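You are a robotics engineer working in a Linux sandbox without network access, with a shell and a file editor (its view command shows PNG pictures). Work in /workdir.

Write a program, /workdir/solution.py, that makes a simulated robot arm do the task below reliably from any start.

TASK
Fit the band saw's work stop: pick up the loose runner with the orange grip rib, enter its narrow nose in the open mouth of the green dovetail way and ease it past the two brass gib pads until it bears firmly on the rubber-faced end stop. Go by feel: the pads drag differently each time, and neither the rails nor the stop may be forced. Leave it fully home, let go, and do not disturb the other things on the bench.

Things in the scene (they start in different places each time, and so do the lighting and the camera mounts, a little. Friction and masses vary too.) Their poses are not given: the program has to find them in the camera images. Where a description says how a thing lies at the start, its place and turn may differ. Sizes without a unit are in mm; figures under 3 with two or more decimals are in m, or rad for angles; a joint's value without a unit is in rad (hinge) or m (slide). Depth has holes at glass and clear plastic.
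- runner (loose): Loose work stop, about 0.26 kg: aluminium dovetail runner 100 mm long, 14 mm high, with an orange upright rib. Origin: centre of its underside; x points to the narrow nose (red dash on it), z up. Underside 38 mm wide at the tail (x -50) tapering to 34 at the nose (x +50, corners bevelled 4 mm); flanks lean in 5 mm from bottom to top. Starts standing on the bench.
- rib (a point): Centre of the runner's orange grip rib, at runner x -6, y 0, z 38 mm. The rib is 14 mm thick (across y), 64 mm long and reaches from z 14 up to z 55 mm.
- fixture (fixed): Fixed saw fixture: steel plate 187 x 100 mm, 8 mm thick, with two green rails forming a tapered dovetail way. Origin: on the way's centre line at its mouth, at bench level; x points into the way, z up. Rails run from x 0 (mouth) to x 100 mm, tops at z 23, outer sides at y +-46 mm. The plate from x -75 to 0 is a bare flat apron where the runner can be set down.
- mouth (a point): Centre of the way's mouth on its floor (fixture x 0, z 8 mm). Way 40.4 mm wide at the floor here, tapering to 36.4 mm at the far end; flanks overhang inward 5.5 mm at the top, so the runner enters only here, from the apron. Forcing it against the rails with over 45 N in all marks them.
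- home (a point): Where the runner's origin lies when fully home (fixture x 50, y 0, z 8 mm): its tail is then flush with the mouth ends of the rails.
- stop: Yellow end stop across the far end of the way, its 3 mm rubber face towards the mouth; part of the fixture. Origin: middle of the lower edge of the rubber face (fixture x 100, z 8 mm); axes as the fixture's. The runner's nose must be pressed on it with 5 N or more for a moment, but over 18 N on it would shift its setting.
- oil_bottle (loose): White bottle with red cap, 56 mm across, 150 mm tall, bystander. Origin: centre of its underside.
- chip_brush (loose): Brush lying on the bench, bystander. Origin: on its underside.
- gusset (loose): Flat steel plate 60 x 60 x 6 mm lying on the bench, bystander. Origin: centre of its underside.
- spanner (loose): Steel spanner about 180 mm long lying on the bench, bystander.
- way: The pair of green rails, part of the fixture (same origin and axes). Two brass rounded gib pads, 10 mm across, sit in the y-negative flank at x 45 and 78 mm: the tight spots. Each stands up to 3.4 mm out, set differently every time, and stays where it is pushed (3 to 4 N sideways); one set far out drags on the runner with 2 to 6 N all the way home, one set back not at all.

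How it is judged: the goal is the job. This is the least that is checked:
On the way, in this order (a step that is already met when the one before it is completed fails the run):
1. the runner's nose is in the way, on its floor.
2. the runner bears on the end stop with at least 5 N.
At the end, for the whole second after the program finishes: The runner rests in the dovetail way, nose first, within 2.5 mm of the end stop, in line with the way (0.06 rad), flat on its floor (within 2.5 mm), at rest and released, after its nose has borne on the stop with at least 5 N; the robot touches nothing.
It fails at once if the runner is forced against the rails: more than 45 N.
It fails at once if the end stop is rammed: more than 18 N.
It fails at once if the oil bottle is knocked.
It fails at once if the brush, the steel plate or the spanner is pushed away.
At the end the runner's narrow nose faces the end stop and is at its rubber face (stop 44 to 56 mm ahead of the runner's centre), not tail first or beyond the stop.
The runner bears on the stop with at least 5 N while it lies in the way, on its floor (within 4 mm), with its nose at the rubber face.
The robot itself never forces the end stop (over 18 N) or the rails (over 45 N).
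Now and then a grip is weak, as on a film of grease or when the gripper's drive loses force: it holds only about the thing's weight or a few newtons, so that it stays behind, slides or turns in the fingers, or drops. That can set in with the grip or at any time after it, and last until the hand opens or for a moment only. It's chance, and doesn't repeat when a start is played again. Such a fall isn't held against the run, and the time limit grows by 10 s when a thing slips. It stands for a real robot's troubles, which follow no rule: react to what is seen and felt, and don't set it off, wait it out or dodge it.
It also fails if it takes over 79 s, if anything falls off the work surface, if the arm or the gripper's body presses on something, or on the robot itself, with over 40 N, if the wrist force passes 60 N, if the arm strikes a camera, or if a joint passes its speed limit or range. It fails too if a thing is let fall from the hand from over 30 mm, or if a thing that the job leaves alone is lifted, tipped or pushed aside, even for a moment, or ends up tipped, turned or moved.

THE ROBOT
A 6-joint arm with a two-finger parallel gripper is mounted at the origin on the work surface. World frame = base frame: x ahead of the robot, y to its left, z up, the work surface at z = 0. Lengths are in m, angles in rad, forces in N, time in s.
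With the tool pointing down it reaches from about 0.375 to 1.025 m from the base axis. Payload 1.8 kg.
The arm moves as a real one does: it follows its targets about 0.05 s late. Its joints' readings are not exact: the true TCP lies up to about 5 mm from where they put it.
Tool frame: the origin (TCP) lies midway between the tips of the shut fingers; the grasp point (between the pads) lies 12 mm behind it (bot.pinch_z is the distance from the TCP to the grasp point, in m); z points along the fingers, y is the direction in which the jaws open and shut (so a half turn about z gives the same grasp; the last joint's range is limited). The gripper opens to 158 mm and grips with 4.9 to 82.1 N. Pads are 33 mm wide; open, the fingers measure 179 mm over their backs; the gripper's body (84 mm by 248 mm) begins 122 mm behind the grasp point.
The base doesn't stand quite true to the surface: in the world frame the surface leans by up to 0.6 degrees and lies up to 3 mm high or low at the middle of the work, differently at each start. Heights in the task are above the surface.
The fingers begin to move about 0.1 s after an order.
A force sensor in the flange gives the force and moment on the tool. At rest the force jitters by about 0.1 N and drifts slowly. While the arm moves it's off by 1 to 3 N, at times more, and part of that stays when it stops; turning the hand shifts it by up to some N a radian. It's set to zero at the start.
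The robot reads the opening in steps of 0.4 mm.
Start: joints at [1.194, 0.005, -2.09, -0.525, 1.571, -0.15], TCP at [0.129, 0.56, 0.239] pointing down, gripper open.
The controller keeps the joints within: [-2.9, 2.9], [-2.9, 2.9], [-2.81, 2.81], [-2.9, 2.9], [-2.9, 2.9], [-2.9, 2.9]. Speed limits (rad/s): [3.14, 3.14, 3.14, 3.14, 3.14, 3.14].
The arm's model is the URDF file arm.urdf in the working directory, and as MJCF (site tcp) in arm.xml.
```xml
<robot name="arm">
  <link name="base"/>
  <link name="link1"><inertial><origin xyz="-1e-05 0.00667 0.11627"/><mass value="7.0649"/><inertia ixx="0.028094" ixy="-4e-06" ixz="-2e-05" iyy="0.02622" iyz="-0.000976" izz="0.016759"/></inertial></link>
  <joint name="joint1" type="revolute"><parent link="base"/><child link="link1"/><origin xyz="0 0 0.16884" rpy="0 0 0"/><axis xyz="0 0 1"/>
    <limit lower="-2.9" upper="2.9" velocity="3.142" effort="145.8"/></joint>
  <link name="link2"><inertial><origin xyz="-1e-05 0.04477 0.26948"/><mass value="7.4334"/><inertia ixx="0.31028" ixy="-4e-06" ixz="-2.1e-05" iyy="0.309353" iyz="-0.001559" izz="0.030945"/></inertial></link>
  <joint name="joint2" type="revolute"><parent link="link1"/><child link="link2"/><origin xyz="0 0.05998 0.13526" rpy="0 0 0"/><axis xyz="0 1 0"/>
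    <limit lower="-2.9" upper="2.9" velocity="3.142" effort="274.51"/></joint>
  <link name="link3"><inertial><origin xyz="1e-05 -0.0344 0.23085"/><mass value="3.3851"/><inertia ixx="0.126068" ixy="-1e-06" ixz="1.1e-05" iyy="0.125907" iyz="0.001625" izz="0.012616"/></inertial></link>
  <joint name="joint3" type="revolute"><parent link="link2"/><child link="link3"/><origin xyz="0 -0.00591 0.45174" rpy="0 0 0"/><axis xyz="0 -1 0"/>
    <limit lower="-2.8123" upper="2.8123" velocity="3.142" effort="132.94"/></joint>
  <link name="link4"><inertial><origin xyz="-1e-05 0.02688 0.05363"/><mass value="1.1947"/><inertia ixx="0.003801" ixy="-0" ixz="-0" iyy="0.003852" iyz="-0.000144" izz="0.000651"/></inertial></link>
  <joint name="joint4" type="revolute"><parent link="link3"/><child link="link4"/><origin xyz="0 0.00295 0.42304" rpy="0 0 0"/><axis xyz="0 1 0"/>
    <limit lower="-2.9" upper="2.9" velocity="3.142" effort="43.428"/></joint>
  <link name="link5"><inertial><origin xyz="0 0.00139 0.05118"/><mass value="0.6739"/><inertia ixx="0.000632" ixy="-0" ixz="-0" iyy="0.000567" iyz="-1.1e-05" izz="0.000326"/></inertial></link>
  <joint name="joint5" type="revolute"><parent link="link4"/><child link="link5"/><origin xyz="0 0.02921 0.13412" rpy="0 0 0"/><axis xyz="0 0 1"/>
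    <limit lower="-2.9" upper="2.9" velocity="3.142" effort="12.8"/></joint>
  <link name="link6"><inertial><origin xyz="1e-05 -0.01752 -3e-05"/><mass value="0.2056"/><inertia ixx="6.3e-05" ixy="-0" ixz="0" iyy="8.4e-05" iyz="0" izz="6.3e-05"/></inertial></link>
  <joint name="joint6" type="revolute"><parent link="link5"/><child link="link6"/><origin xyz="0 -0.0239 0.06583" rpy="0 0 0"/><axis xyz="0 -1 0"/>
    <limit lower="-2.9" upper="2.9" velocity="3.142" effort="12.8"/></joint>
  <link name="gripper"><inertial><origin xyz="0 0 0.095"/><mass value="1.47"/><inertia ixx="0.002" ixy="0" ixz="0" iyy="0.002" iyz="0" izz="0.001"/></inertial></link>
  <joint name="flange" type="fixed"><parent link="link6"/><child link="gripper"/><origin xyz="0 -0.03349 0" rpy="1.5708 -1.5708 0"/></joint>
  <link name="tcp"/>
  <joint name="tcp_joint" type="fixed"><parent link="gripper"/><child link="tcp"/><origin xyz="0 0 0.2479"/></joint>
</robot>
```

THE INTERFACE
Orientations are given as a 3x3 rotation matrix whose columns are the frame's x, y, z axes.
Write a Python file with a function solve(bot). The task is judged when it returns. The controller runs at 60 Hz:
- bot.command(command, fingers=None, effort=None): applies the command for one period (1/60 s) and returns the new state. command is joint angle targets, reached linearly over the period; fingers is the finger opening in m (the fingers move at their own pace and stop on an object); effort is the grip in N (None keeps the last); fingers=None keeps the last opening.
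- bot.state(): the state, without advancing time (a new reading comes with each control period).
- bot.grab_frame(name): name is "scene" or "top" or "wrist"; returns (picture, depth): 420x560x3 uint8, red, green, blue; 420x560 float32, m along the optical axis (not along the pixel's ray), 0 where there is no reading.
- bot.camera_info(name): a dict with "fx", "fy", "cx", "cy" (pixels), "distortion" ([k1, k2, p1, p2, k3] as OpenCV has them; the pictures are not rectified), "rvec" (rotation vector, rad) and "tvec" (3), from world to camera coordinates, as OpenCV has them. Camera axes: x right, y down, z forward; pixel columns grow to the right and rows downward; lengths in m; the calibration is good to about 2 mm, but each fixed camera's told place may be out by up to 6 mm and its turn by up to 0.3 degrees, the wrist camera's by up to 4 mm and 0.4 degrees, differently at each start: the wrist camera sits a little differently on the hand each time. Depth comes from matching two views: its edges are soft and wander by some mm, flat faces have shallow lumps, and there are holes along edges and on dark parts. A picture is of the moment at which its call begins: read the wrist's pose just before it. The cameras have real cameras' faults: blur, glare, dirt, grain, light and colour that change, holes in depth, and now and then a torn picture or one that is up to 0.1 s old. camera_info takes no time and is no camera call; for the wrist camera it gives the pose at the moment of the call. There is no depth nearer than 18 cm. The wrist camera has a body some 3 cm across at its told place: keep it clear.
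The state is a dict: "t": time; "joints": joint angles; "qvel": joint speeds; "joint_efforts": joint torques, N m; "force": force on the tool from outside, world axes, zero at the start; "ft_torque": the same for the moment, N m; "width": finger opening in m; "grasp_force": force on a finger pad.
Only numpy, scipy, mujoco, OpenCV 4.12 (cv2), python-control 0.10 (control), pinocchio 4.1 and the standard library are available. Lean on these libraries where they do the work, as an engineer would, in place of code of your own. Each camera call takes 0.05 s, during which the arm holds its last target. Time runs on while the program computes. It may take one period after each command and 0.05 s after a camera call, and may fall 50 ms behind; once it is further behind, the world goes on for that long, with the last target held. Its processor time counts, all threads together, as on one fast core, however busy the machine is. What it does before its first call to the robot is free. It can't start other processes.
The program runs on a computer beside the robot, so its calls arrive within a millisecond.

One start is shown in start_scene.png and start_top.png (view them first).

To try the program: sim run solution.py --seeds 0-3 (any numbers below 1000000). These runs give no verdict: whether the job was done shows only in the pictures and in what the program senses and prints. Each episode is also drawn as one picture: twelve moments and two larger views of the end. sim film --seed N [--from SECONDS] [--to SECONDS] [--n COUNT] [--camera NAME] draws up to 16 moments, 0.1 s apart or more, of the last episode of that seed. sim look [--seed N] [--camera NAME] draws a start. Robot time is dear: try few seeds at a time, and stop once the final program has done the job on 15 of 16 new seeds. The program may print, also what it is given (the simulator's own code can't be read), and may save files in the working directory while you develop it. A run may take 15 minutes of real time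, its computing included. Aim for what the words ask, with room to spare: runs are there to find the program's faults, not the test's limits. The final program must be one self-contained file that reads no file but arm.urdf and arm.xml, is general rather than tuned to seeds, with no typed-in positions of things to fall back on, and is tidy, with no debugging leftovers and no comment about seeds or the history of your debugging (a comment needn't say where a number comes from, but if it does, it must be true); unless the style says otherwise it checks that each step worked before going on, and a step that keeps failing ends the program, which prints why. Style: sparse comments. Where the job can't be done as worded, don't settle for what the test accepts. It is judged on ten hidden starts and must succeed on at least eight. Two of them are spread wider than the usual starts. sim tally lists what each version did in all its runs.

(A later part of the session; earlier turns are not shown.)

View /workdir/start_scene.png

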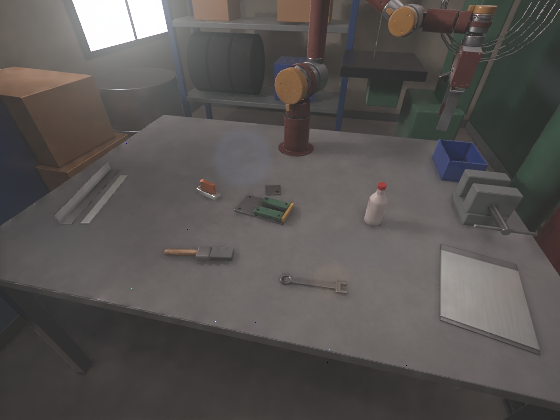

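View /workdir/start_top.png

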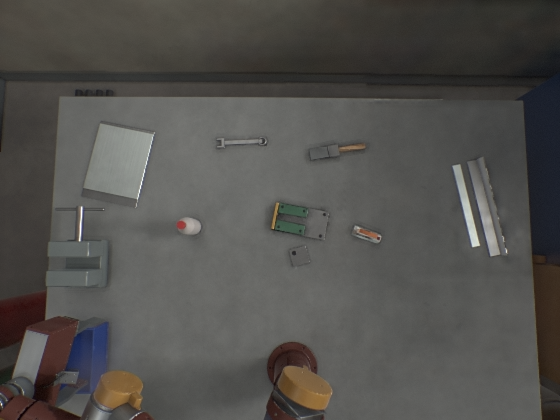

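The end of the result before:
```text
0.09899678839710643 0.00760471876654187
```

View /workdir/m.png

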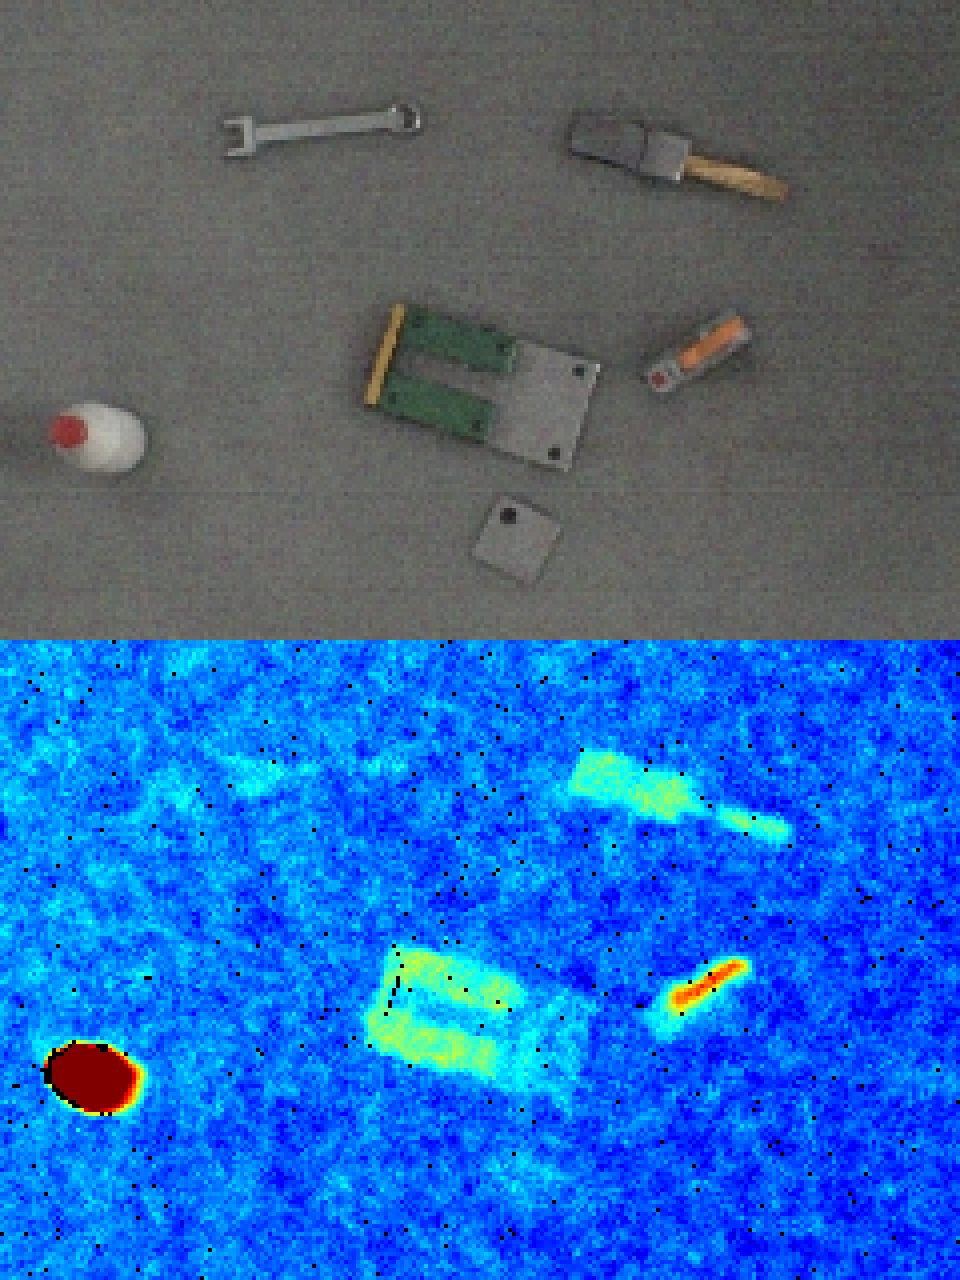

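```bash
cd /workdir; cat > dev/base.py <<'E'
import cv2
import mujoco
import numpy as np
from scipy.spatial.transform import Rotation

cv2.setNumThreads(1)
DT = 1 / 60
UP = np.array([0.0, 0.0, 1.0])


class Failure(Exception):
    pass


def wrap(a):
    return (a + np.pi) % (2 * np.pi) - np.pi


def rot_z(a):
    c, s = np.cos(a), np.sin(a)
    return np.array([[c, -s, 0], [s, c, 0], [0, 0, 1.0]])


def tool_down(yaw):
    return rot_z(yaw) @ np.diag([1.0, -1.0, -1.0])


class Arm:
    def __init__(self, bot):
        self.model = mujoco.MjModel.from_xml_path("arm.xml")
        self.data = mujoco.MjData(self.model)
        self.bot = bot
        self.state = bot.state()
        self.q = np.array(self.state["joints"])
        self.p, self.R = self.fk(self.q)

    def fk(self, q):
        self.data.qpos[:] = q
        mujoco.mj_kinematics(self.model, self.data)
        return self.data.site_xpos[0].copy(), self.data.site_xmat[0].reshape(3, 3).copy()

    def ik(self, p, R, q):
        q = q.copy()
        jac = np.zeros((6, 6))
        for _ in range(60):
            p0, R0 = self.fk(q)
            err = np.r_[p - p0, cv2.Rodrigues(R @ R0.T)[0].ravel()]
            if np.abs(err).max() < 1e-6:
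                return q
            mujoco.mj_comPos(self.model, self.data)
            mujoco.mj_jacSite(self.model, self.data, jac[:3], jac[3:], 0)
            dq = np.linalg.solve(jac.T @ jac + 1e-6 * np.eye(6), jac.T @ err)
            q += dq * min(1.0, 0.4 / np.abs(dq).max())
        raise Failure("out of reach")

    def step(self, p=None, R=None, **k):
        if p is not None:
            self.p = p
            self.R = self.R if R is None else R
            self.q = self.ik(self.p, self.R, self.q)
        self.state = self.bot.command(self.q, **k)
        LOG.append(dict(self.state, p=self.p.copy(), pm=self.fk(self.state['joints'])[0]))

    def hold(self, s, **k):
        for _ in range(round(s / DT)):
            self.step(**k)

    def move(self, p, R=None, speed=0.3):
        R = self.R if R is None else R
        p0, R0 = self.p, self.R
        q = self.ik(p, R, self.q)
        q[5] = wrap(q[5])
        turn = cv2.Rodrigues(R @ R0.T)[0].ravel()
        if abs(turn[2])>0.3:
            q0=self.q.copy(); n=int(max(1.9*np.abs(q-q0).max()/1.6,1.9*np.linalg.norm(p-p0)/.6)/DT)
            for s in np.linspace(0,1,n+1)[1:]:
                self.q=q0+(q-q0)*s**3*(10-15*s+6*s*s); self.step()
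            self.p,self.R=p,R
            return
        n = int(max(0.4, 1.9 * np.linalg.norm(p - p0) / speed, 1.9*np.linalg.norm(turn)/1.0) / DT)
        for s in np.linspace(0, 1, n + 1)[1:]:
            s = s**3 * (10 - 15 * s + 6 * s * s)
            self.step(p0 + s * (p - p0), cv2.Rodrigues(s * turn)[0] @ R0)
LOG=[]

class View:
    def __init__(self, info, rgb, depth):
        self.K = np.array([[info["fx"], 0, info["cx"]], [0, info["fy"], info["cy"]], [0, 0, 1]])
        self.dist = np.array(info["distortion"])
        self.R = cv2.Rodrigues(np.array(info["rvec"]))[0]
        self.eye = -self.R.T @ np.array(info["tvec"])
        self.rgb, self.depth = rgb, depth
        uv = np.stack(np.meshgrid(np.arange(560.), np.arange(420.)), -1).reshape(-1, 1, 2)
        n = cv2.undistortPoints(uv, self.K, self.dist).reshape(420, 560, 2)
        self.rays = np.dstack([n, np.ones((420, 560))]) @ self.R
        self.xyz = self.eye + self.rays * depth[..., None]

def coarse(v):
    P=v.xyz; ok=(v.depth>0)&(np.hypot(P[...,0],P[...,1])>.3)&(P[...,0]>.25)&(P[...,0]<.95)&(np.abs(P[...,1])<.55)
    im=cv2.GaussianBlur(v.rgb.astype(np.float32),(0,0),.8)
    tab=ok&(np.abs(P[...,2])<.02)
    im/=np.median(im[tab],0); z=P[...,2]-np.median(P[tab][:,2])
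    r,g,b=np.moveaxis(im,-1,0); s=r+g+b+.1
    def big(m):
        n,l,st,_=cv2.connectedComponentsWithStats(cv2.dilate(m.astype(np.uint8),np.ones((9,9))))
        return m&(l==1+np.argmax(np.bincount(l[m],minlength=n)[1:]))
    G=P[big(ok&((g-r)/s>.08)&((g-b)/s>.03)&(z>.008)&(z<.04))]
    c=G.mean(0)
    Y=P[ok&((r-b)/s>.15)&((g-b)/s>.08)&(np.linalg.norm(P-c,axis=-1)<.085)]
    d=Y.mean(0)-c
    O=big(ok&((r-b)/s>.18)&(r>g)&(z>.035)&(z<.075))
    o=P[O].mean(0); ax=np.linalg.svd(P[O][:,:2]-o[:2])[2][0]
    return c,np.arctan2(d[1],d[0]),o,np.arctan2(ax[1],ax[0])
E
cat dev/base.py - > dev/explore.py <<'E'
import pickle,time
def solve(bot):
    arm=Arm(bot); out={}
    def snap(k,c='wrist'):
        arm.hold(.25)
        q=bot.state()['joints']; i=bot.camera_info(c); f=bot.grab_frame(c); out[k]=(i,f[0],f[1],arm.fk(q)); return View(i,*f)
    c,fy,o,ry=coarse(snap('top','top')); print(c,fy,o,ry)
    R=tool_down(fy); fx=R[:,0]
    arm.move(np.r_[c[:2]-.08*fx[:2],.24],R); arm.move(np.r_[arm.p[:2],.09]); snap('fix')
    arm.move(np.r_[arm.p[:2],.14])
    ry=fy+wrap(2*(ry-fy))/2
    arm.move(np.r_[o[:2],.14],tool_down(ry)); arm.move(np.r_[o[:2],.09]); arm.hold(.2,fingers=.06); v=snap('run')
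    im=v.rgb.astype(float); m=(v.depth>0)&(im[...,0]>1.8*im[...,2])&(np.abs(v.xyz[...,2]-.055)<.01)&(np.linalg.norm(v.xyz-o,axis=-1)<.05)
    o=v.xyz[m].mean(0); ax=np.linalg.svd(v.xyz[m][:,:2]-o[:2],full_matrices=False)[2][0]; ry+=wrap(2*(np.arctan2(ax[1],ax[0])-ry))/2; print(o,ry)
    arm.move(np.r_[o[:2],.09],tool_down(ry)); arm.move(np.r_[o[:2],o[2]-.029],speed=.15); snap('pre')
    arm.hold(1.0,fingers=0,effort=40); snap('held'); print(arm.state)
    arm.move(arm.p+.04*UP,speed=.15); snap('lift');print(arm.state)
    arm.move(np.r_[c[:2]-.12*fx[:2],arm.p[2]],R); snap('apron');print(arm.state)
    arm.move(arm.p-.022*UP,speed=.1); snap('apron2'); f0=arm.state['force'][2]
    while arm.state['force'][2]<f0+8 and arm.p[2]>.015: arm.step(arm.p-UP*.005*DT)
    snap('down')
    out['log']=LOG
    pickle.dump(out,open('data/ex_%d.pkl'%(time.time()*10%1000000),'wb'))
E
sim run dev/explore.py --seeds 1-3; ls data
```

```text
seed 1: ran (24.25 s, 0.2 s of it while the program computed)
  peaks (forces smoothed over 0.04 s; joint_speed as a share of its limit): {'wrist_N': 6.17, 'joint_speed': 0.5}
  printed:
    [0.58818541 0.24423127 0.01450861] 1.9151165320232884 [ 0.40131269 -0.21362243  0.04162073] -3.123871972777512
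    [ 0.40369409 -0.2226914   0.05393624] 3.196294876140517
    {'t': 12.8, 'joints': array([-0.69274322,  0.29852255, -2.55605389, -1.28212105,  1.57080609,
            2.39444573]), 'qvel': array([-1.20936743e-03, -1.71203949e-04, -8.26316138e-05,  6.11784030e-04,
           -1.28729492e-03,  1.65625014e-03]), 'joint_efforts': array([ -4.31493373, -41.26555956,   6.6859443 ,  -8.00353249,
            -0.1358627 ,  -0.70115084]), 'force': array([-0.06536674,  6.25830667, -2.31383704]), 'ft_torque': array([ 0.03119951,  0.01458198, -0.09835539]), 'grasp_force': 39.96059954166412, 'width': 0.01379}
    {'t': 13.6, 'joints': array([-0.69292061,  0.14697598, -2.54052032, -1.1200908 ,  1.56985282,
            2.39446358]), 'qvel': array([ 0.00113838,  0.00559013,  0.01992095, -0.00420063,  0.00402528,
           -0.00135642]), 'joint_efforts': array([-2.77070652, -8.59072154, 22.18596379, -2.88967365, -0.1452428 ,
           -0.56946448]), 'force': array([-0.36948077,  4.92929256, -3.10193781]), 'ft_torque': array([-0.10170976,  0.10169556, -0.10340268]), 'grasp_force': 39.960129261016846, 'width': 0.01379}
    {'t': 18.9167, 'joints': array([ 0.07111374,  0.4345127 , -2.08553251, -0.94854119,  1.57090202,
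           -1.84404926]), 'qvel': array([ 6.81096684e-04,  7.60005646e-05,  1.74943725e-03,  4.76859898e-04,
           -1.12097675e-03, -5.48811833e-04]), 'joint_efforts': array([  8.87682362, -33.56581444,  26.29146445,  -3.03752606,
            -0.32788299,  -0.67267347]), 'force': array([ 1.60258766,  1.36327984, -3.41242876]), 'ft_torque': array([ 0.00160374, -0.00157783, -0.03385375]), 'grasp_force': 39.95940327644348, 'width': 0.01379}
seed 2: ran (18.47 s, 0.42 s of it while the program computed)
  peaks (forces smoothed over 0.04 s; joint_speed as a share of its limit): {'wrist_N': 7.2, 'joint_speed': 0.5}
  printed:
    [0.55559859 0.08262839 0.02372817] 1.3758119554550077 [ 0.58150009 -0.14379501  0.04548496] 2.2015646970126426
    [ 0.57507808 -0.14737109  0.0486608 ] 2.2047696015746627
    {'t': 11.6333, 'joints': array([-0.39672338,  0.4709732 , -2.22474352, -1.12579053,  1.57088002,
           -2.6014107 ]), 'qvel': array([ 0.00172025, -0.00031519,  0.00060353, -0.00018033, -0.0004652 ,
            0.00277952]), 'joint_efforts': array([ -6.93033513, -29.59740144,   8.46653124,  -5.18402695,
             0.5092181 ,  -0.68447689]), 'force': array([ 0.70080745,  0.18384064, -0.45173994]), 'ft_torque': array([-0.04480456, -0.12795833, -0.00296247]), 'grasp_force': 39.99230682849884, 'width': 0.01379}
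    {'t': 12.4333, 'joints': array([-0.39687131,  0.37380795, -2.21618966, -1.01651982,  1.5706424 ,
           -2.60142072]), 'qvel': array([-0.00362716, -0.0014162 ,  0.01798392,  0.00125311, -0.0038869 ,
           -0.00019151]), 'joint_efforts': array([ -6.46299604, -42.3278836 ,  23.86408264,  -3.1797014 ,
             0.48311974,  -0.66681641]), 'force': array([-0.06641056,  0.13000995, -2.4688892 ]), 'ft_torque': array([-0.04088716, -0.01723354,  0.0046081 ]), 'grasp_force': 39.991217851638794, 'width': 0.01379}
    {'t': 13.9167, 'joints': array([-0.23030243,  0.28431854, -2.3636767 , -1.07643939,  1.57080318,
           -1.60450176]), 'qvel': array([ 0.01243457, -0.00283799, -0.0102545 , -0.00867955, -0.00150951,
            0.00201753]), 'joint_efforts': array([  8.57318357, -45.15598355,  10.70565149,  -8.49478777,
             0.42519675,   0.71830129]), 'force': array([ 0.87318104, -0.42714487, -2.85755534]), 'ft_torque': array([ 0.01448604,  0.02515122, -0.00485952]), 'grasp_force': 39.99090850353241, 'width': 0.01379}
seed 3: ran (18.52 s, 0.28 s of it while the program computed)
  peaks (forces smoothed over 0.04 s; joint_speed as a share of its limit): {'wrist_N': 6.23, 'joint_speed': 0.5}
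  printed:
    [0.45764077 0.12246469 0.02317853] 1.2350707493668758 [ 0.56922758 -0.33044324  0.05172526] 2.0331334892494244
    [ 0.56548919 -0.32470469  0.05029558] 2.0318288777702245
    {'t': 11.3167, 'joints': array([-0.6534117 ,  0.54071975, -2.07072197, -1.04094846,  1.57050558,
           -2.68557288]), 'qvel': array([ 1.40149150e-03, -7.12953419e-05,  1.40623157e-03,  3.40653548e-04,
           -2.42880115e-04,  1.76262844e-03]), 'joint_efforts': array([  8.89267521, -43.68196128,  11.10395279,  -5.42154552,
            -0.78177565,   0.3565471 ]), 'force': array([-1.63549336, -0.46564376, -1.49547064]), 'ft_torque': array([-0.08824573,  0.06876456,  0.01493679]), 'grasp_force': 39.90832507610321, 'width': 0.01379}
    {'t': 12.1167, 'joints': array([-0.65316588,  0.45463053, -2.06257881, -0.94542862,  1.57042677,
           -2.68554558]), 'qvel': array([-0.00436665,  0.00151584,  0.01935079,  0.00140749, -0.00716007,
            0.00072789]), 'joint_efforts': array([  6.10822949, -42.1888517 ,  25.42003268,  -3.57168614,
            -0.6662662 ,   0.22722836]), 'force': array([-0.2146608 ,  0.02012642, -3.39420806]), 'ft_torque': array([-0.03724089, -0.01932799,  0.00125299]), 'grasp_force': 39.909095764160156, 'width': 0.01379}
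    {'t': 13.9167, 'joints': array([-0.18553687,  0.085658  , -2.63936629, -1.15667325,  1.57066473,
           -1.4208883 ]), 'qvel': array([ 0.00390385, -0.00048354, -0.01105187, -0.00435305,  0.01069431,
            0.00094037]), 'joint_efforts': array([  6.15831233, -18.97128461,   9.17884151,  -8.65104686,
            -0.46405263,   0.72725601]), 'force': array([ 0.17655097, -0.15966341, -4.00334427]), 'ft_torque': array([ 0.01785598,  0.00577525, -0.00560674]), 'grasp_force': 39.90951597690582, 'width': 0.01379}
seed 1 drawn, picture: /workdir/pics/film_4_1.png
seed 2 drawn, picture: /workdir/pics/film_4_2.png
seed 3 drawn, picture: /workdir/pics/film_4_3.png
3 run
ex_170900.pkl
ex_170909.pkl
ex_170933.pkl
probe_16956.pkl
```

```bash
cd /workdir; cat > dev/v2.py <<'E'
import pickle,glob,cv2,numpy as np,sys
sys.path.insert(0,'dev'); from base import *
rows=[];zr=[]
for f in sorted(glob.glob('data/ex_*')):
    o=pickle.load(open(f,'rb'))
    rows.append(np.hstack([o[k][1][...,::-1] for k in ('fix','run','down')]))
    zz=[]
    for k in ('fix','run','down'):
        v=View(*o[k][:3]); c=cv2.applyColorMap(np.clip((v.xyz[...,2]+.01)/.08*255,0,255).astype(np.uint8),cv2.COLORMAP_JET); c[v.depth==0]=0; zz.append(c)
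    zr.append(np.hstack(zz))
    L=o['log']; print(f)
    for l in L[-75::3]: print(np.round(l['p']*1e3,2),np.round((l['pm']-l['p'])*1e3,2),np.round(l['force'],2))
cv2.imwrite('m.png',np.vstack(rows));cv2.imwrite('m2.png',np.vstack(zr))
E
python3 dev/v2.py
```

View /workdir/m.png

View /workdir/m2.png

```text
data/ex_170900.pkl
[532.35 -35.1   32.08] [ 0.64 -0.02  0.56] [-0.18  0.36 -2.08]
[532.35 -35.1   31.83] [ 0.68 -0.07  0.58] [-0.44  0.4  -2.04]
[532.35 -35.1   31.58] [ 0.75 -0.09  0.63] [-0.01  0.69 -2.07]
[532.35 -35.1   31.33] [ 0.68 -0.04  0.59] [ 0.21  0.15 -1.69]
[532.35 -35.1   31.08] [0.32 0.02 0.4 ] [-0.37 -0.39 -1.61]
[532.35 -35.1   30.83] [0.04 0.1  0.21] [-0.43 -0.04 -1.73]
[532.35 -35.1   30.58] [-0.04  0.09  0.17] [-0.38  0.19 -1.86]
[532.35 -35.1   30.33] [0.04 0.09 0.22] [-0.15 -0.22 -2.13]
[532.35 -35.1   30.08] [0.11 0.07 0.28] [ 0.27 -0.14 -1.86]
[532.35 -35.1   29.83] [0.09 0.08 0.26] [ 0.45 -0.43 -2.14]
[532.35 -35.1   29.58] [0.06 0.09 0.25] [ 0.61 -0.3  -2.12]
[532.35 -35.1   29.33] [0.04 0.09 0.23] [ 0.66 -0.2  -2.16]
[532.35 -35.1   29.08] [0.05 0.08 0.24] [ 0.57 -0.35 -2.69]
[532.35 -35.1   28.83] [0.04 0.08 0.23] [ 0.46 -0.02 -2.67]
[532.35 -35.1   28.58] [0.02 0.1  0.23] [ 0.94 -0.29 -2.47]
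[532.35 -35.1   28.33] [0.25 0.03 0.43] [ 0.7  -0.43 -1.44]
[532.35 -35.1   28.08] [ 0.54 -0.06  0.66] [-0.66  0.09  0.59]
[532.35 -35.1   27.83] [ 0.8  -0.11  0.9 ] [-0.76 -0.03  1.83]
[532.35 -35.1   27.58] [ 1.09 -0.19  1.15] [-1.01 -0.01  3.21]
[532.35 -35.1   27.33] [ 1.38 -0.27  1.41] [-1.64 -0.48  4.71]
[532.35 -35.1   27.16] [ 1.68 -0.33  1.57] [-2.09 -0.33  6.22]
[532.35 -35.1   27.16] [ 1.9  -0.39  1.57] [-1.8  -0.43  7.22]
[532.35 -35.1   27.16] [ 1.91 -0.41  1.57] [-1.71 -0.51  6.65]
[532.35 -35.1   27.16] [ 1.9  -0.4   1.56] [-1.79 -0.51  6.69]
[532.35 -35.1   27.16] [ 1.93 -0.4   1.56] [-1.74 -0.62  6.67]
data/ex_170909.pkl
[418.11   9.16  33.05] [ 0.02 -0.    0.23] [ 0.51 -0.88 -3.03]
[418.11   9.16  32.8 ] [ 0.04 -0.01  0.25] [ 0.81 -1.39 -3.21]
[418.11   9.16  32.55] [0.01 0.02 0.22] [ 0.17 -0.97 -3.92]
[418.11   9.16  32.3 ] [0.01 0.   0.22] [ 0.29 -0.76 -4.58]
[418.11   9.16  32.05] [ 0.   -0.    0.22] [ 0.18 -1.1  -3.9 ]
[418.11   9.16  31.8 ] [0.03 0.01 0.23] [ 0.23 -1.16 -3.63]
[418.11   9.16  31.55] [ 0.04 -0.01  0.24] [ 0.42 -0.95 -3.1 ]
[418.11   9.16  31.3 ] [0.02 0.   0.23] [ 0.19 -0.8  -3.07]
[418.11   9.16  31.05] [ 0.05 -0.01  0.24] [ 0.35 -0.67 -3.53]
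[418.11   9.16  30.8 ] [-0.01  0.    0.22] [ 0.09 -0.88 -3.61]
[418.11   9.16  30.55] [0.02 0.01 0.23] [-0.37 -0.65 -3.26]
[418.11   9.16  30.3 ] [-0.    0.01  0.22] [ 0.02 -0.72 -3.7 ]
[418.11   9.16  30.05] [ 0.03 -0.01  0.24] [-0.24 -0.62 -3.82]
[418.11   9.16  29.8 ] [ 0.03 -0.    0.24] [-0.47 -0.26 -4.09]
[418.11   9.16  29.55] [ 0.02 -0.    0.22] [-0.55 -0.39 -3.73]
[418.11   9.16  29.3 ] [ 0.11 -0.01  0.3 ] [-1.   -0.7  -2.43]
[418.11   9.16  29.05] [0.45 0.02 0.52] [-0.51 -0.84 -2.32]
[418.11   9.16  28.8 ] [ 0.75 -0.    0.72] [-1.22 -0.87 -0.58]
[418.11   9.16  28.55] [ 1.05 -0.01  0.93] [-1.12 -0.44  0.19]
[418.11   9.16  28.3 ] [ 1.38 -0.03  1.14] [-1.8  -0.63  2.02]
[418.11   9.16  28.13] [ 1.7  -0.06  1.27] [-2.02 -0.03  4.2 ]
[418.11   9.16  28.13] [ 1.96 -0.08  1.24] [-2.1  -0.47  5.6 ]
[418.11   9.16  28.13] [ 1.97 -0.07  1.23] [-1.42 -0.18  5.11]
[418.11   9.16  28.13] [ 1.97 -0.07  1.23] [-1.57 -0.18  5.49]
[418.11   9.16  28.13] [ 1.98 -0.06  1.24] [-1.65 -0.23  5.18]
data/ex_170933.pkl
[628.69 131.27  33.02] [-0.14  0.38  0.19] [ 1.22  1.81 -2.63]
[628.69 131.27  32.77] [-0.13  0.42  0.18] [ 1.23  1.96 -2.9 ]
[628.69 131.27  32.52] [-0.08  0.45  0.22] [ 1.69  2.1  -2.79]
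[628.69 131.27  32.27] [-0.01  0.42  0.26] [ 1.95  2.4  -2.63]
[628.69 131.27  32.02] [0.04 0.4  0.3 ] [ 1.37  1.98 -2.57]
[628.69 131.27  31.77] [0.   0.44 0.26] [ 1.01  2.14 -2.7 ]
[628.69 131.27  31.52] [0.06 0.47 0.32] [ 0.89  2.01 -3.38]
[628.69 131.27  31.27] [0.14 0.42 0.35] [ 1.    1.95 -3.47]
[628.69 131.27  31.02] [0.19 0.43 0.4 ] [ 1.91  2.02 -3.12]
[628.69 131.27  30.77] [0.15 0.42 0.39] [ 1.73  2.25 -3.19]
[628.69 131.27  30.52] [-0.12  0.42  0.23] [ 1.63  2.23 -3.13]
[628.69 131.27  30.27] [-0.34  0.42  0.04] [ 1.48  2.   -3.17]
[628.69 131.27  30.02] [-0.4   0.36 -0.01] [ 1.86  1.69 -3.18]
[628.69 131.27  29.77] [-0.29  0.41  0.05] [ 1.72  1.59 -2.89]
[628.69 131.27  29.52] [-0.16  0.41  0.17] [ 1.54  2.13 -2.68]
[628.69 131.27  29.27] [0.07 0.43 0.43] [ 1.26  1.91 -2.28]
[628.69 131.27  29.02] [0.32 0.46 0.64] [ 0.97  1.87 -0.69]
[628.69 131.27  28.77] [0.55 0.48 0.92] [0.56 1.62 0.78]
[628.69 131.27  28.52] [0.79 0.52 1.13] [0.48 2.3  1.82]
[628.69 131.27  28.27] [1.04 0.54 1.4 ] [-0.04  2.28  3.26]
[628.69 131.27  28.1 ] [1.29 0.55 1.55] [-0.22  1.99  4.46]
[628.69 131.27  28.1 ] [1.47 0.58 1.54] [-0.33  2.24  5.29]
[628.69 131.27  28.1 ] [1.52 0.58 1.56] [-0.17  2.28  5.76]
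[628.69 131.27  28.1 ] [1.5  0.59 1.52] [-0.39  2.14  6.22]
[628.69 131.27  28.1 ] [1.51 0.57 1.53] [-0.38  2.27  6.19]
```

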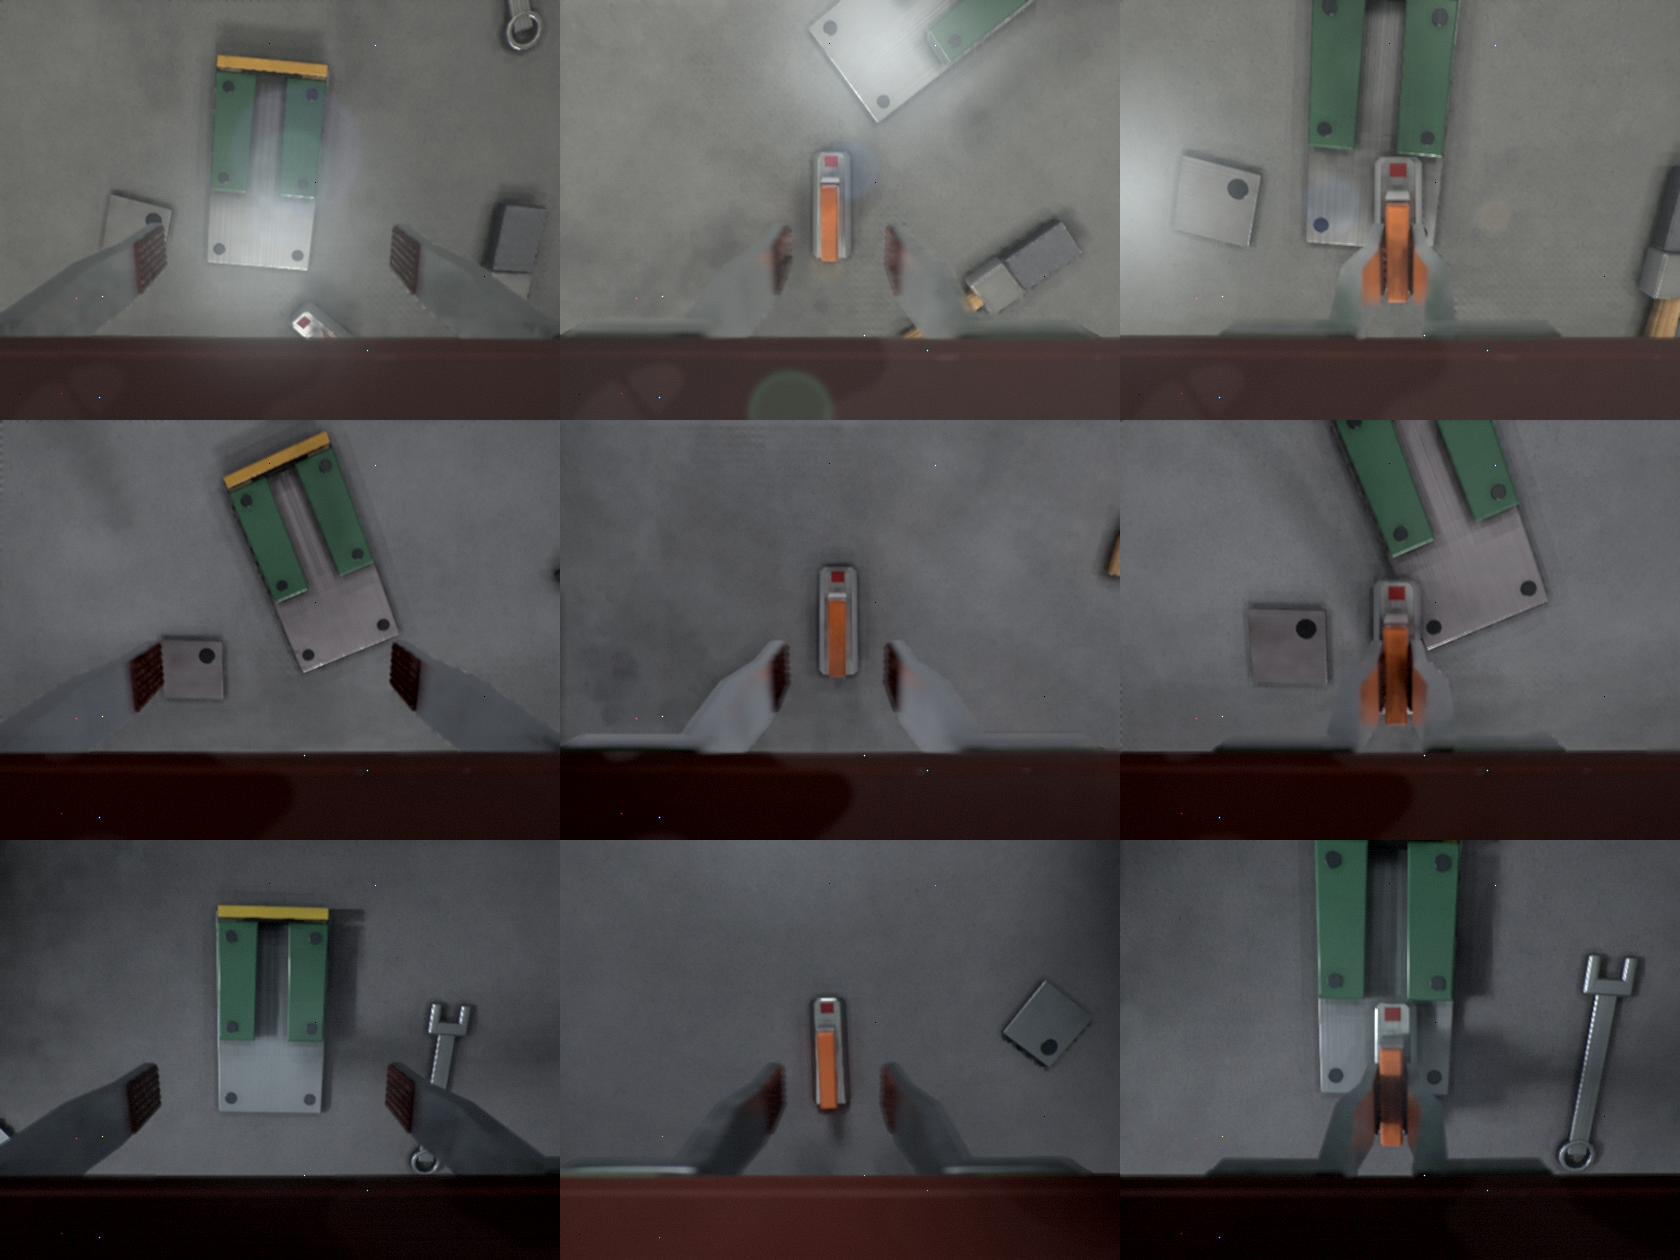

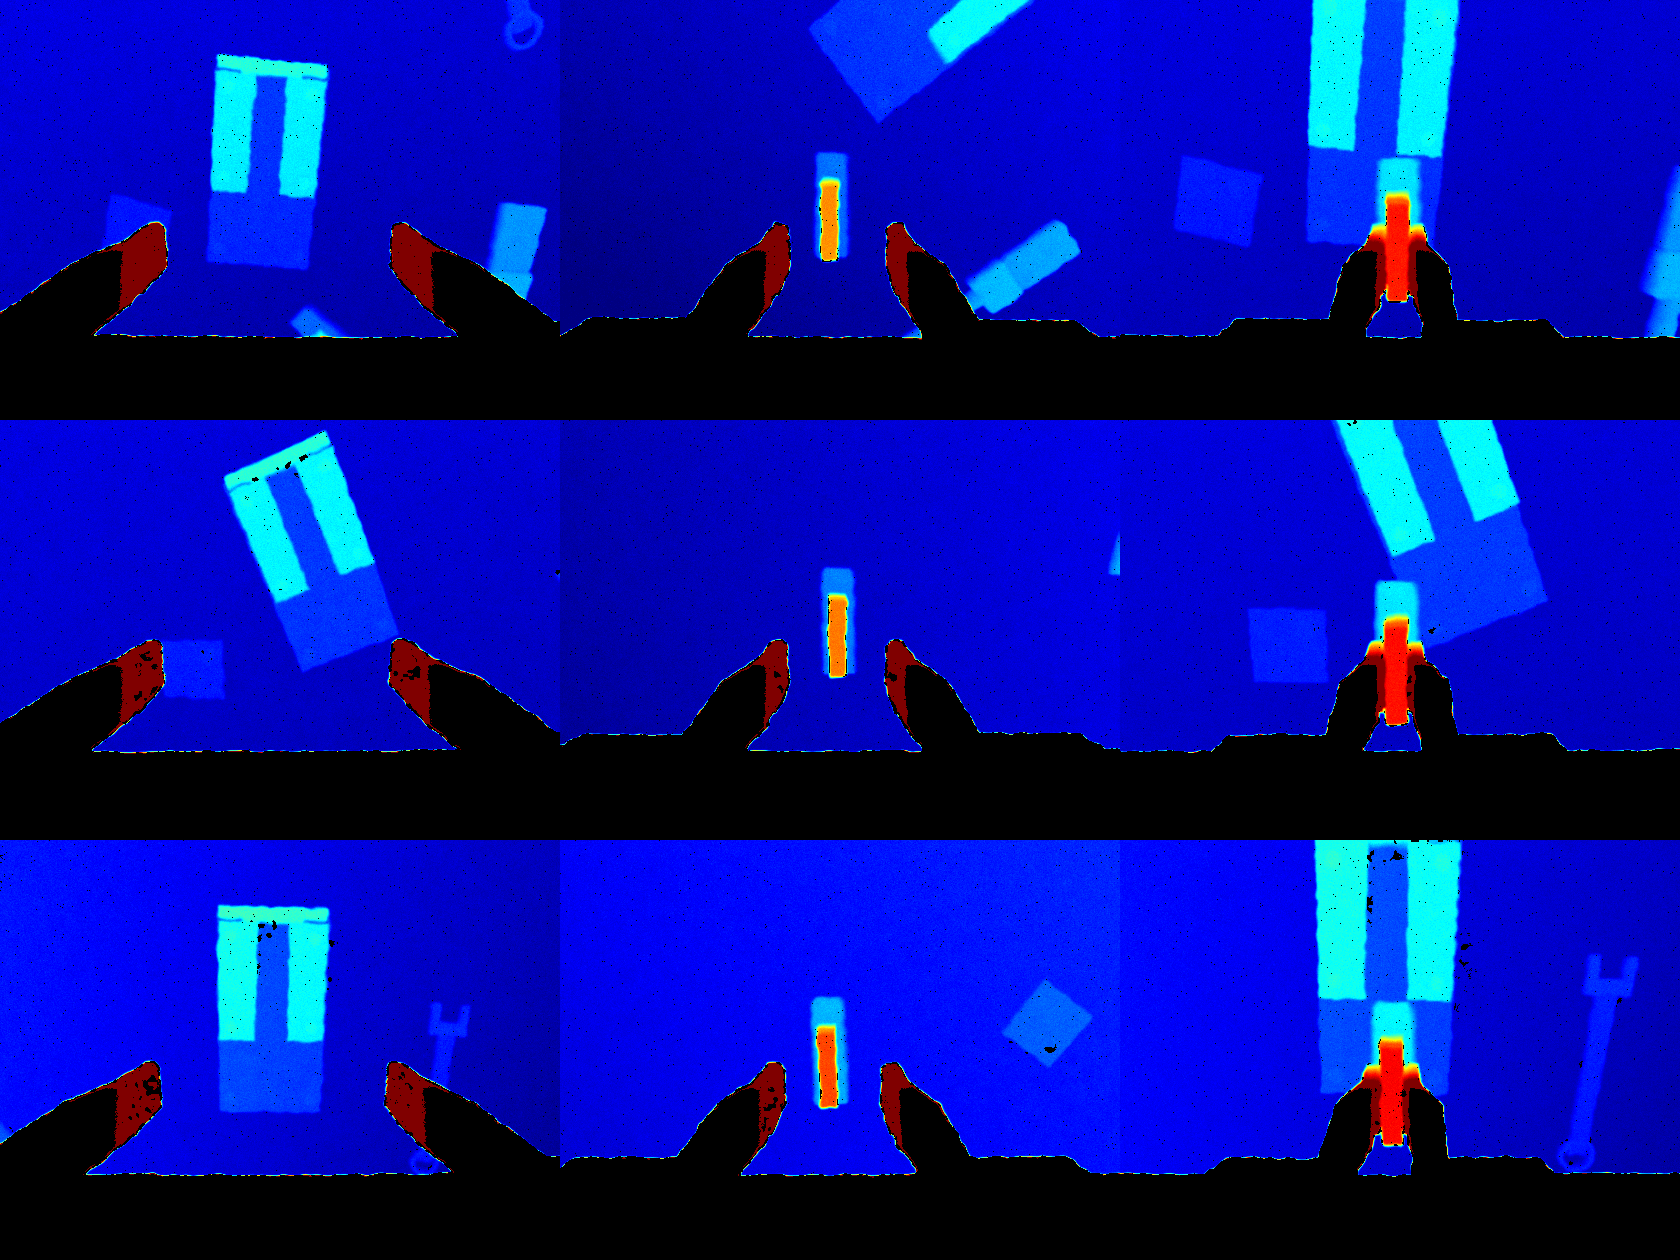

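```bash
cd /workdir; cat > dev/v3.py <<'E'
import pickle,glob,cv2,numpy as np,sys
sys.path.insert(0,'dev'); from base import *
np.set_printoptions(suppress=True,linewidth=200,precision=2)
rows=[]
class B:
    def state(s): return {'joints':np.zeros(6)}
A=Arm(B())
for f in sorted(glob.glob('data/ex_*')):
    o=pickle.load(open(f,'rb'))
    rows.append(np.hstack([o[k][1][130:320,230:325,::-1] for k in ('run','pre','held','lift','apron','down')]))
    for k in ('run','held','lift','down'):
        v=View(*o[k][:3]); p,R=o[k][3]; L=(v.xyz-p)@R*1e3
        m=(v.depth>0)
        y0=np.median(L[m&(np.abs(L[...,0])<50)&(L[...,0]>20)&(np.abs(L[...,1])<15)&(v.xyz[...,2]>(.045 if k!='lift' else .085))][:,1])
        print(k,'y0 %.1f'%y0,np.array([np.median(-L[m&(np.abs(L[...,1]-y0)<3)&(np.abs(L[...,0]-x)<2)][:,2]) for x in range(-32,66,4)]).round(1))
    l=o['log'][-1]; q=A.ik(l['p'],o['down'][3][1],l['joints']); 
    print('dq',(l['joints']-o['log'][-40]['joints'])*1e3)
    t=o['top']; v=View(*t[:3]); rows[-1]=np.hstack([rows[-1]]); cv2.imwrite('top_%s.png'%f[8:14],t[1][...,::-1])
cv2.imwrite('m.png',cv2.resize(np.vstack(rows),None,fx=3,fy=3,interpolation=cv2.INTER_CUBIC))
cv2.imwrite('m2.png',np.hstack([cv2.imread(f) for f in sorted(glob.glob('top_*.png'))]))
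E
python3 dev/v3.py 2>/dev/null; rm top_*.png
```

View /workdir/m.png

View /workdir/m2.png

```text
run y0 -6.8 [-45.1 -41.4 -41.1 -41.  -40.8 -40.8 -40.5 -40.7 -40.6 -40.7 -40.7 -40.3 -40.1 -40.2 -40.3 -40.3 -41.  -61.3 -80.8 -80.3 -79.9 -80.6 -83.5 -94.5 -95.1]
held y0 0.5 [ 26.1  29.   29.2  29.2  29.3  29.3  29.5  29.3  29.6  29.7  29.8  29.7  29.8  29.9  30.2  30.   26.1   1.7 -11.  -10.6 -10.3 -10.2 -14.  -24.7 -24.7]
lift y0 0.5 [ 26.6  29.1  29.2  29.2  29.2  29.6  29.5  29.5  29.6  29.5  29.7  29.9  30.   30.   30.1  30.1  27.4   1.5 -10.9 -10.3 -10.1 -10.1 -31.2 -63.7 -64. ]
down y0 0.5 [ 24.3  29.1  29.2  29.1  29.4  29.5  29.6  29.8  29.6  29.6  29.8  29.9  29.5  30.   30.3  29.8  26.1   1.5 -10.9 -10.5 -10.   -9.8 -13.2 -17.6 -12.4]
dq [ 0.06  5.41  0.72 -9.63 -0.22 -0.05]
run y0 -0.4 [  nan -48.1 -39.6 -38.5 -38.6 -38.7 -38.5 -38.6 -38.4 -38.5 -38.7 -38.5 -38.7 -38.8 -38.9 -38.9 -38.6 -39.4 -60.3 -79.5 -79.1 -79.  -78.7 -80.6 -93. ]
held y0 -0.1 [ 28.9  29.5  29.5  29.4  29.5  29.4  29.4  29.5  29.6  29.7  29.8  29.5  29.8  30.1  29.8  29.4  13.4 -11.3 -11.5 -10.9 -10.9 -11.1 -24.7 -25.4 -25.4]
lift y0 -0.1 [ 29.1  29.7  29.5  29.5  29.5  29.5  29.6  29.6  29.6  29.7  29.9  29.8  29.8  30.   29.8  29.3  12.4 -11.5 -11.  -10.7 -10.5 -11.8 -65.1 -65.2 -65.4]
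down y0 -0.2 [ 29.1  29.5  29.7  29.7  29.5  29.6  29.5  29.6  29.8  29.8  30.   29.8  29.8  29.9  30.   29.5  13.1 -11.  -11.  -10.9 -10.4 -11.1 -24.8 -25.5 -24.8]
dq [ -0.03   9.52   0.51 -13.73   0.98   0.2 ]
run y0 -9.1 [-36.8 -36.4 -36.3 -36.1 -36.1 -36.1 -36.  -36.2 -36.  -36.3 -36.1 -35.8 -35.8 -35.9 -35.8 -39.9 -67.8 -76.7 -76.3 -76.1 -76.  -79.7 -90.1 -90.5 -90.6]
held y0 -3.2 [ 29.5  30.3  30.4  30.1  30.4  30.5  30.3  30.7  30.9  30.7  30.6  30.7  30.8  30.7  30.6  30.2   7.6  -9.9  -9.9  -9.2  -9.4 -11.  -24.  -24.2 -24.4]
lift y0 -3.2 [ 29.7  30.4  30.4  30.3  30.4  30.3  30.3  30.6  30.8  30.8  30.9  30.8  30.7  30.7  30.6  30.1  10.2 -10.   -9.7  -9.4  -9.5 -17.9 -65.8 -65.8 -65.8]
down y0 -3.2 [ 29.2  30.   30.3  30.4  30.5  30.1  30.5  30.5  30.8  30.9  30.6  30.7  30.7  30.5  30.5  29.8   8.4 -10.   -9.9  -9.4  -9.3 -10.7 -24.  -24.1 -24. ]
dq [ 0.07  3.7   1.07 -7.32  0.08 -0.1 ]
```

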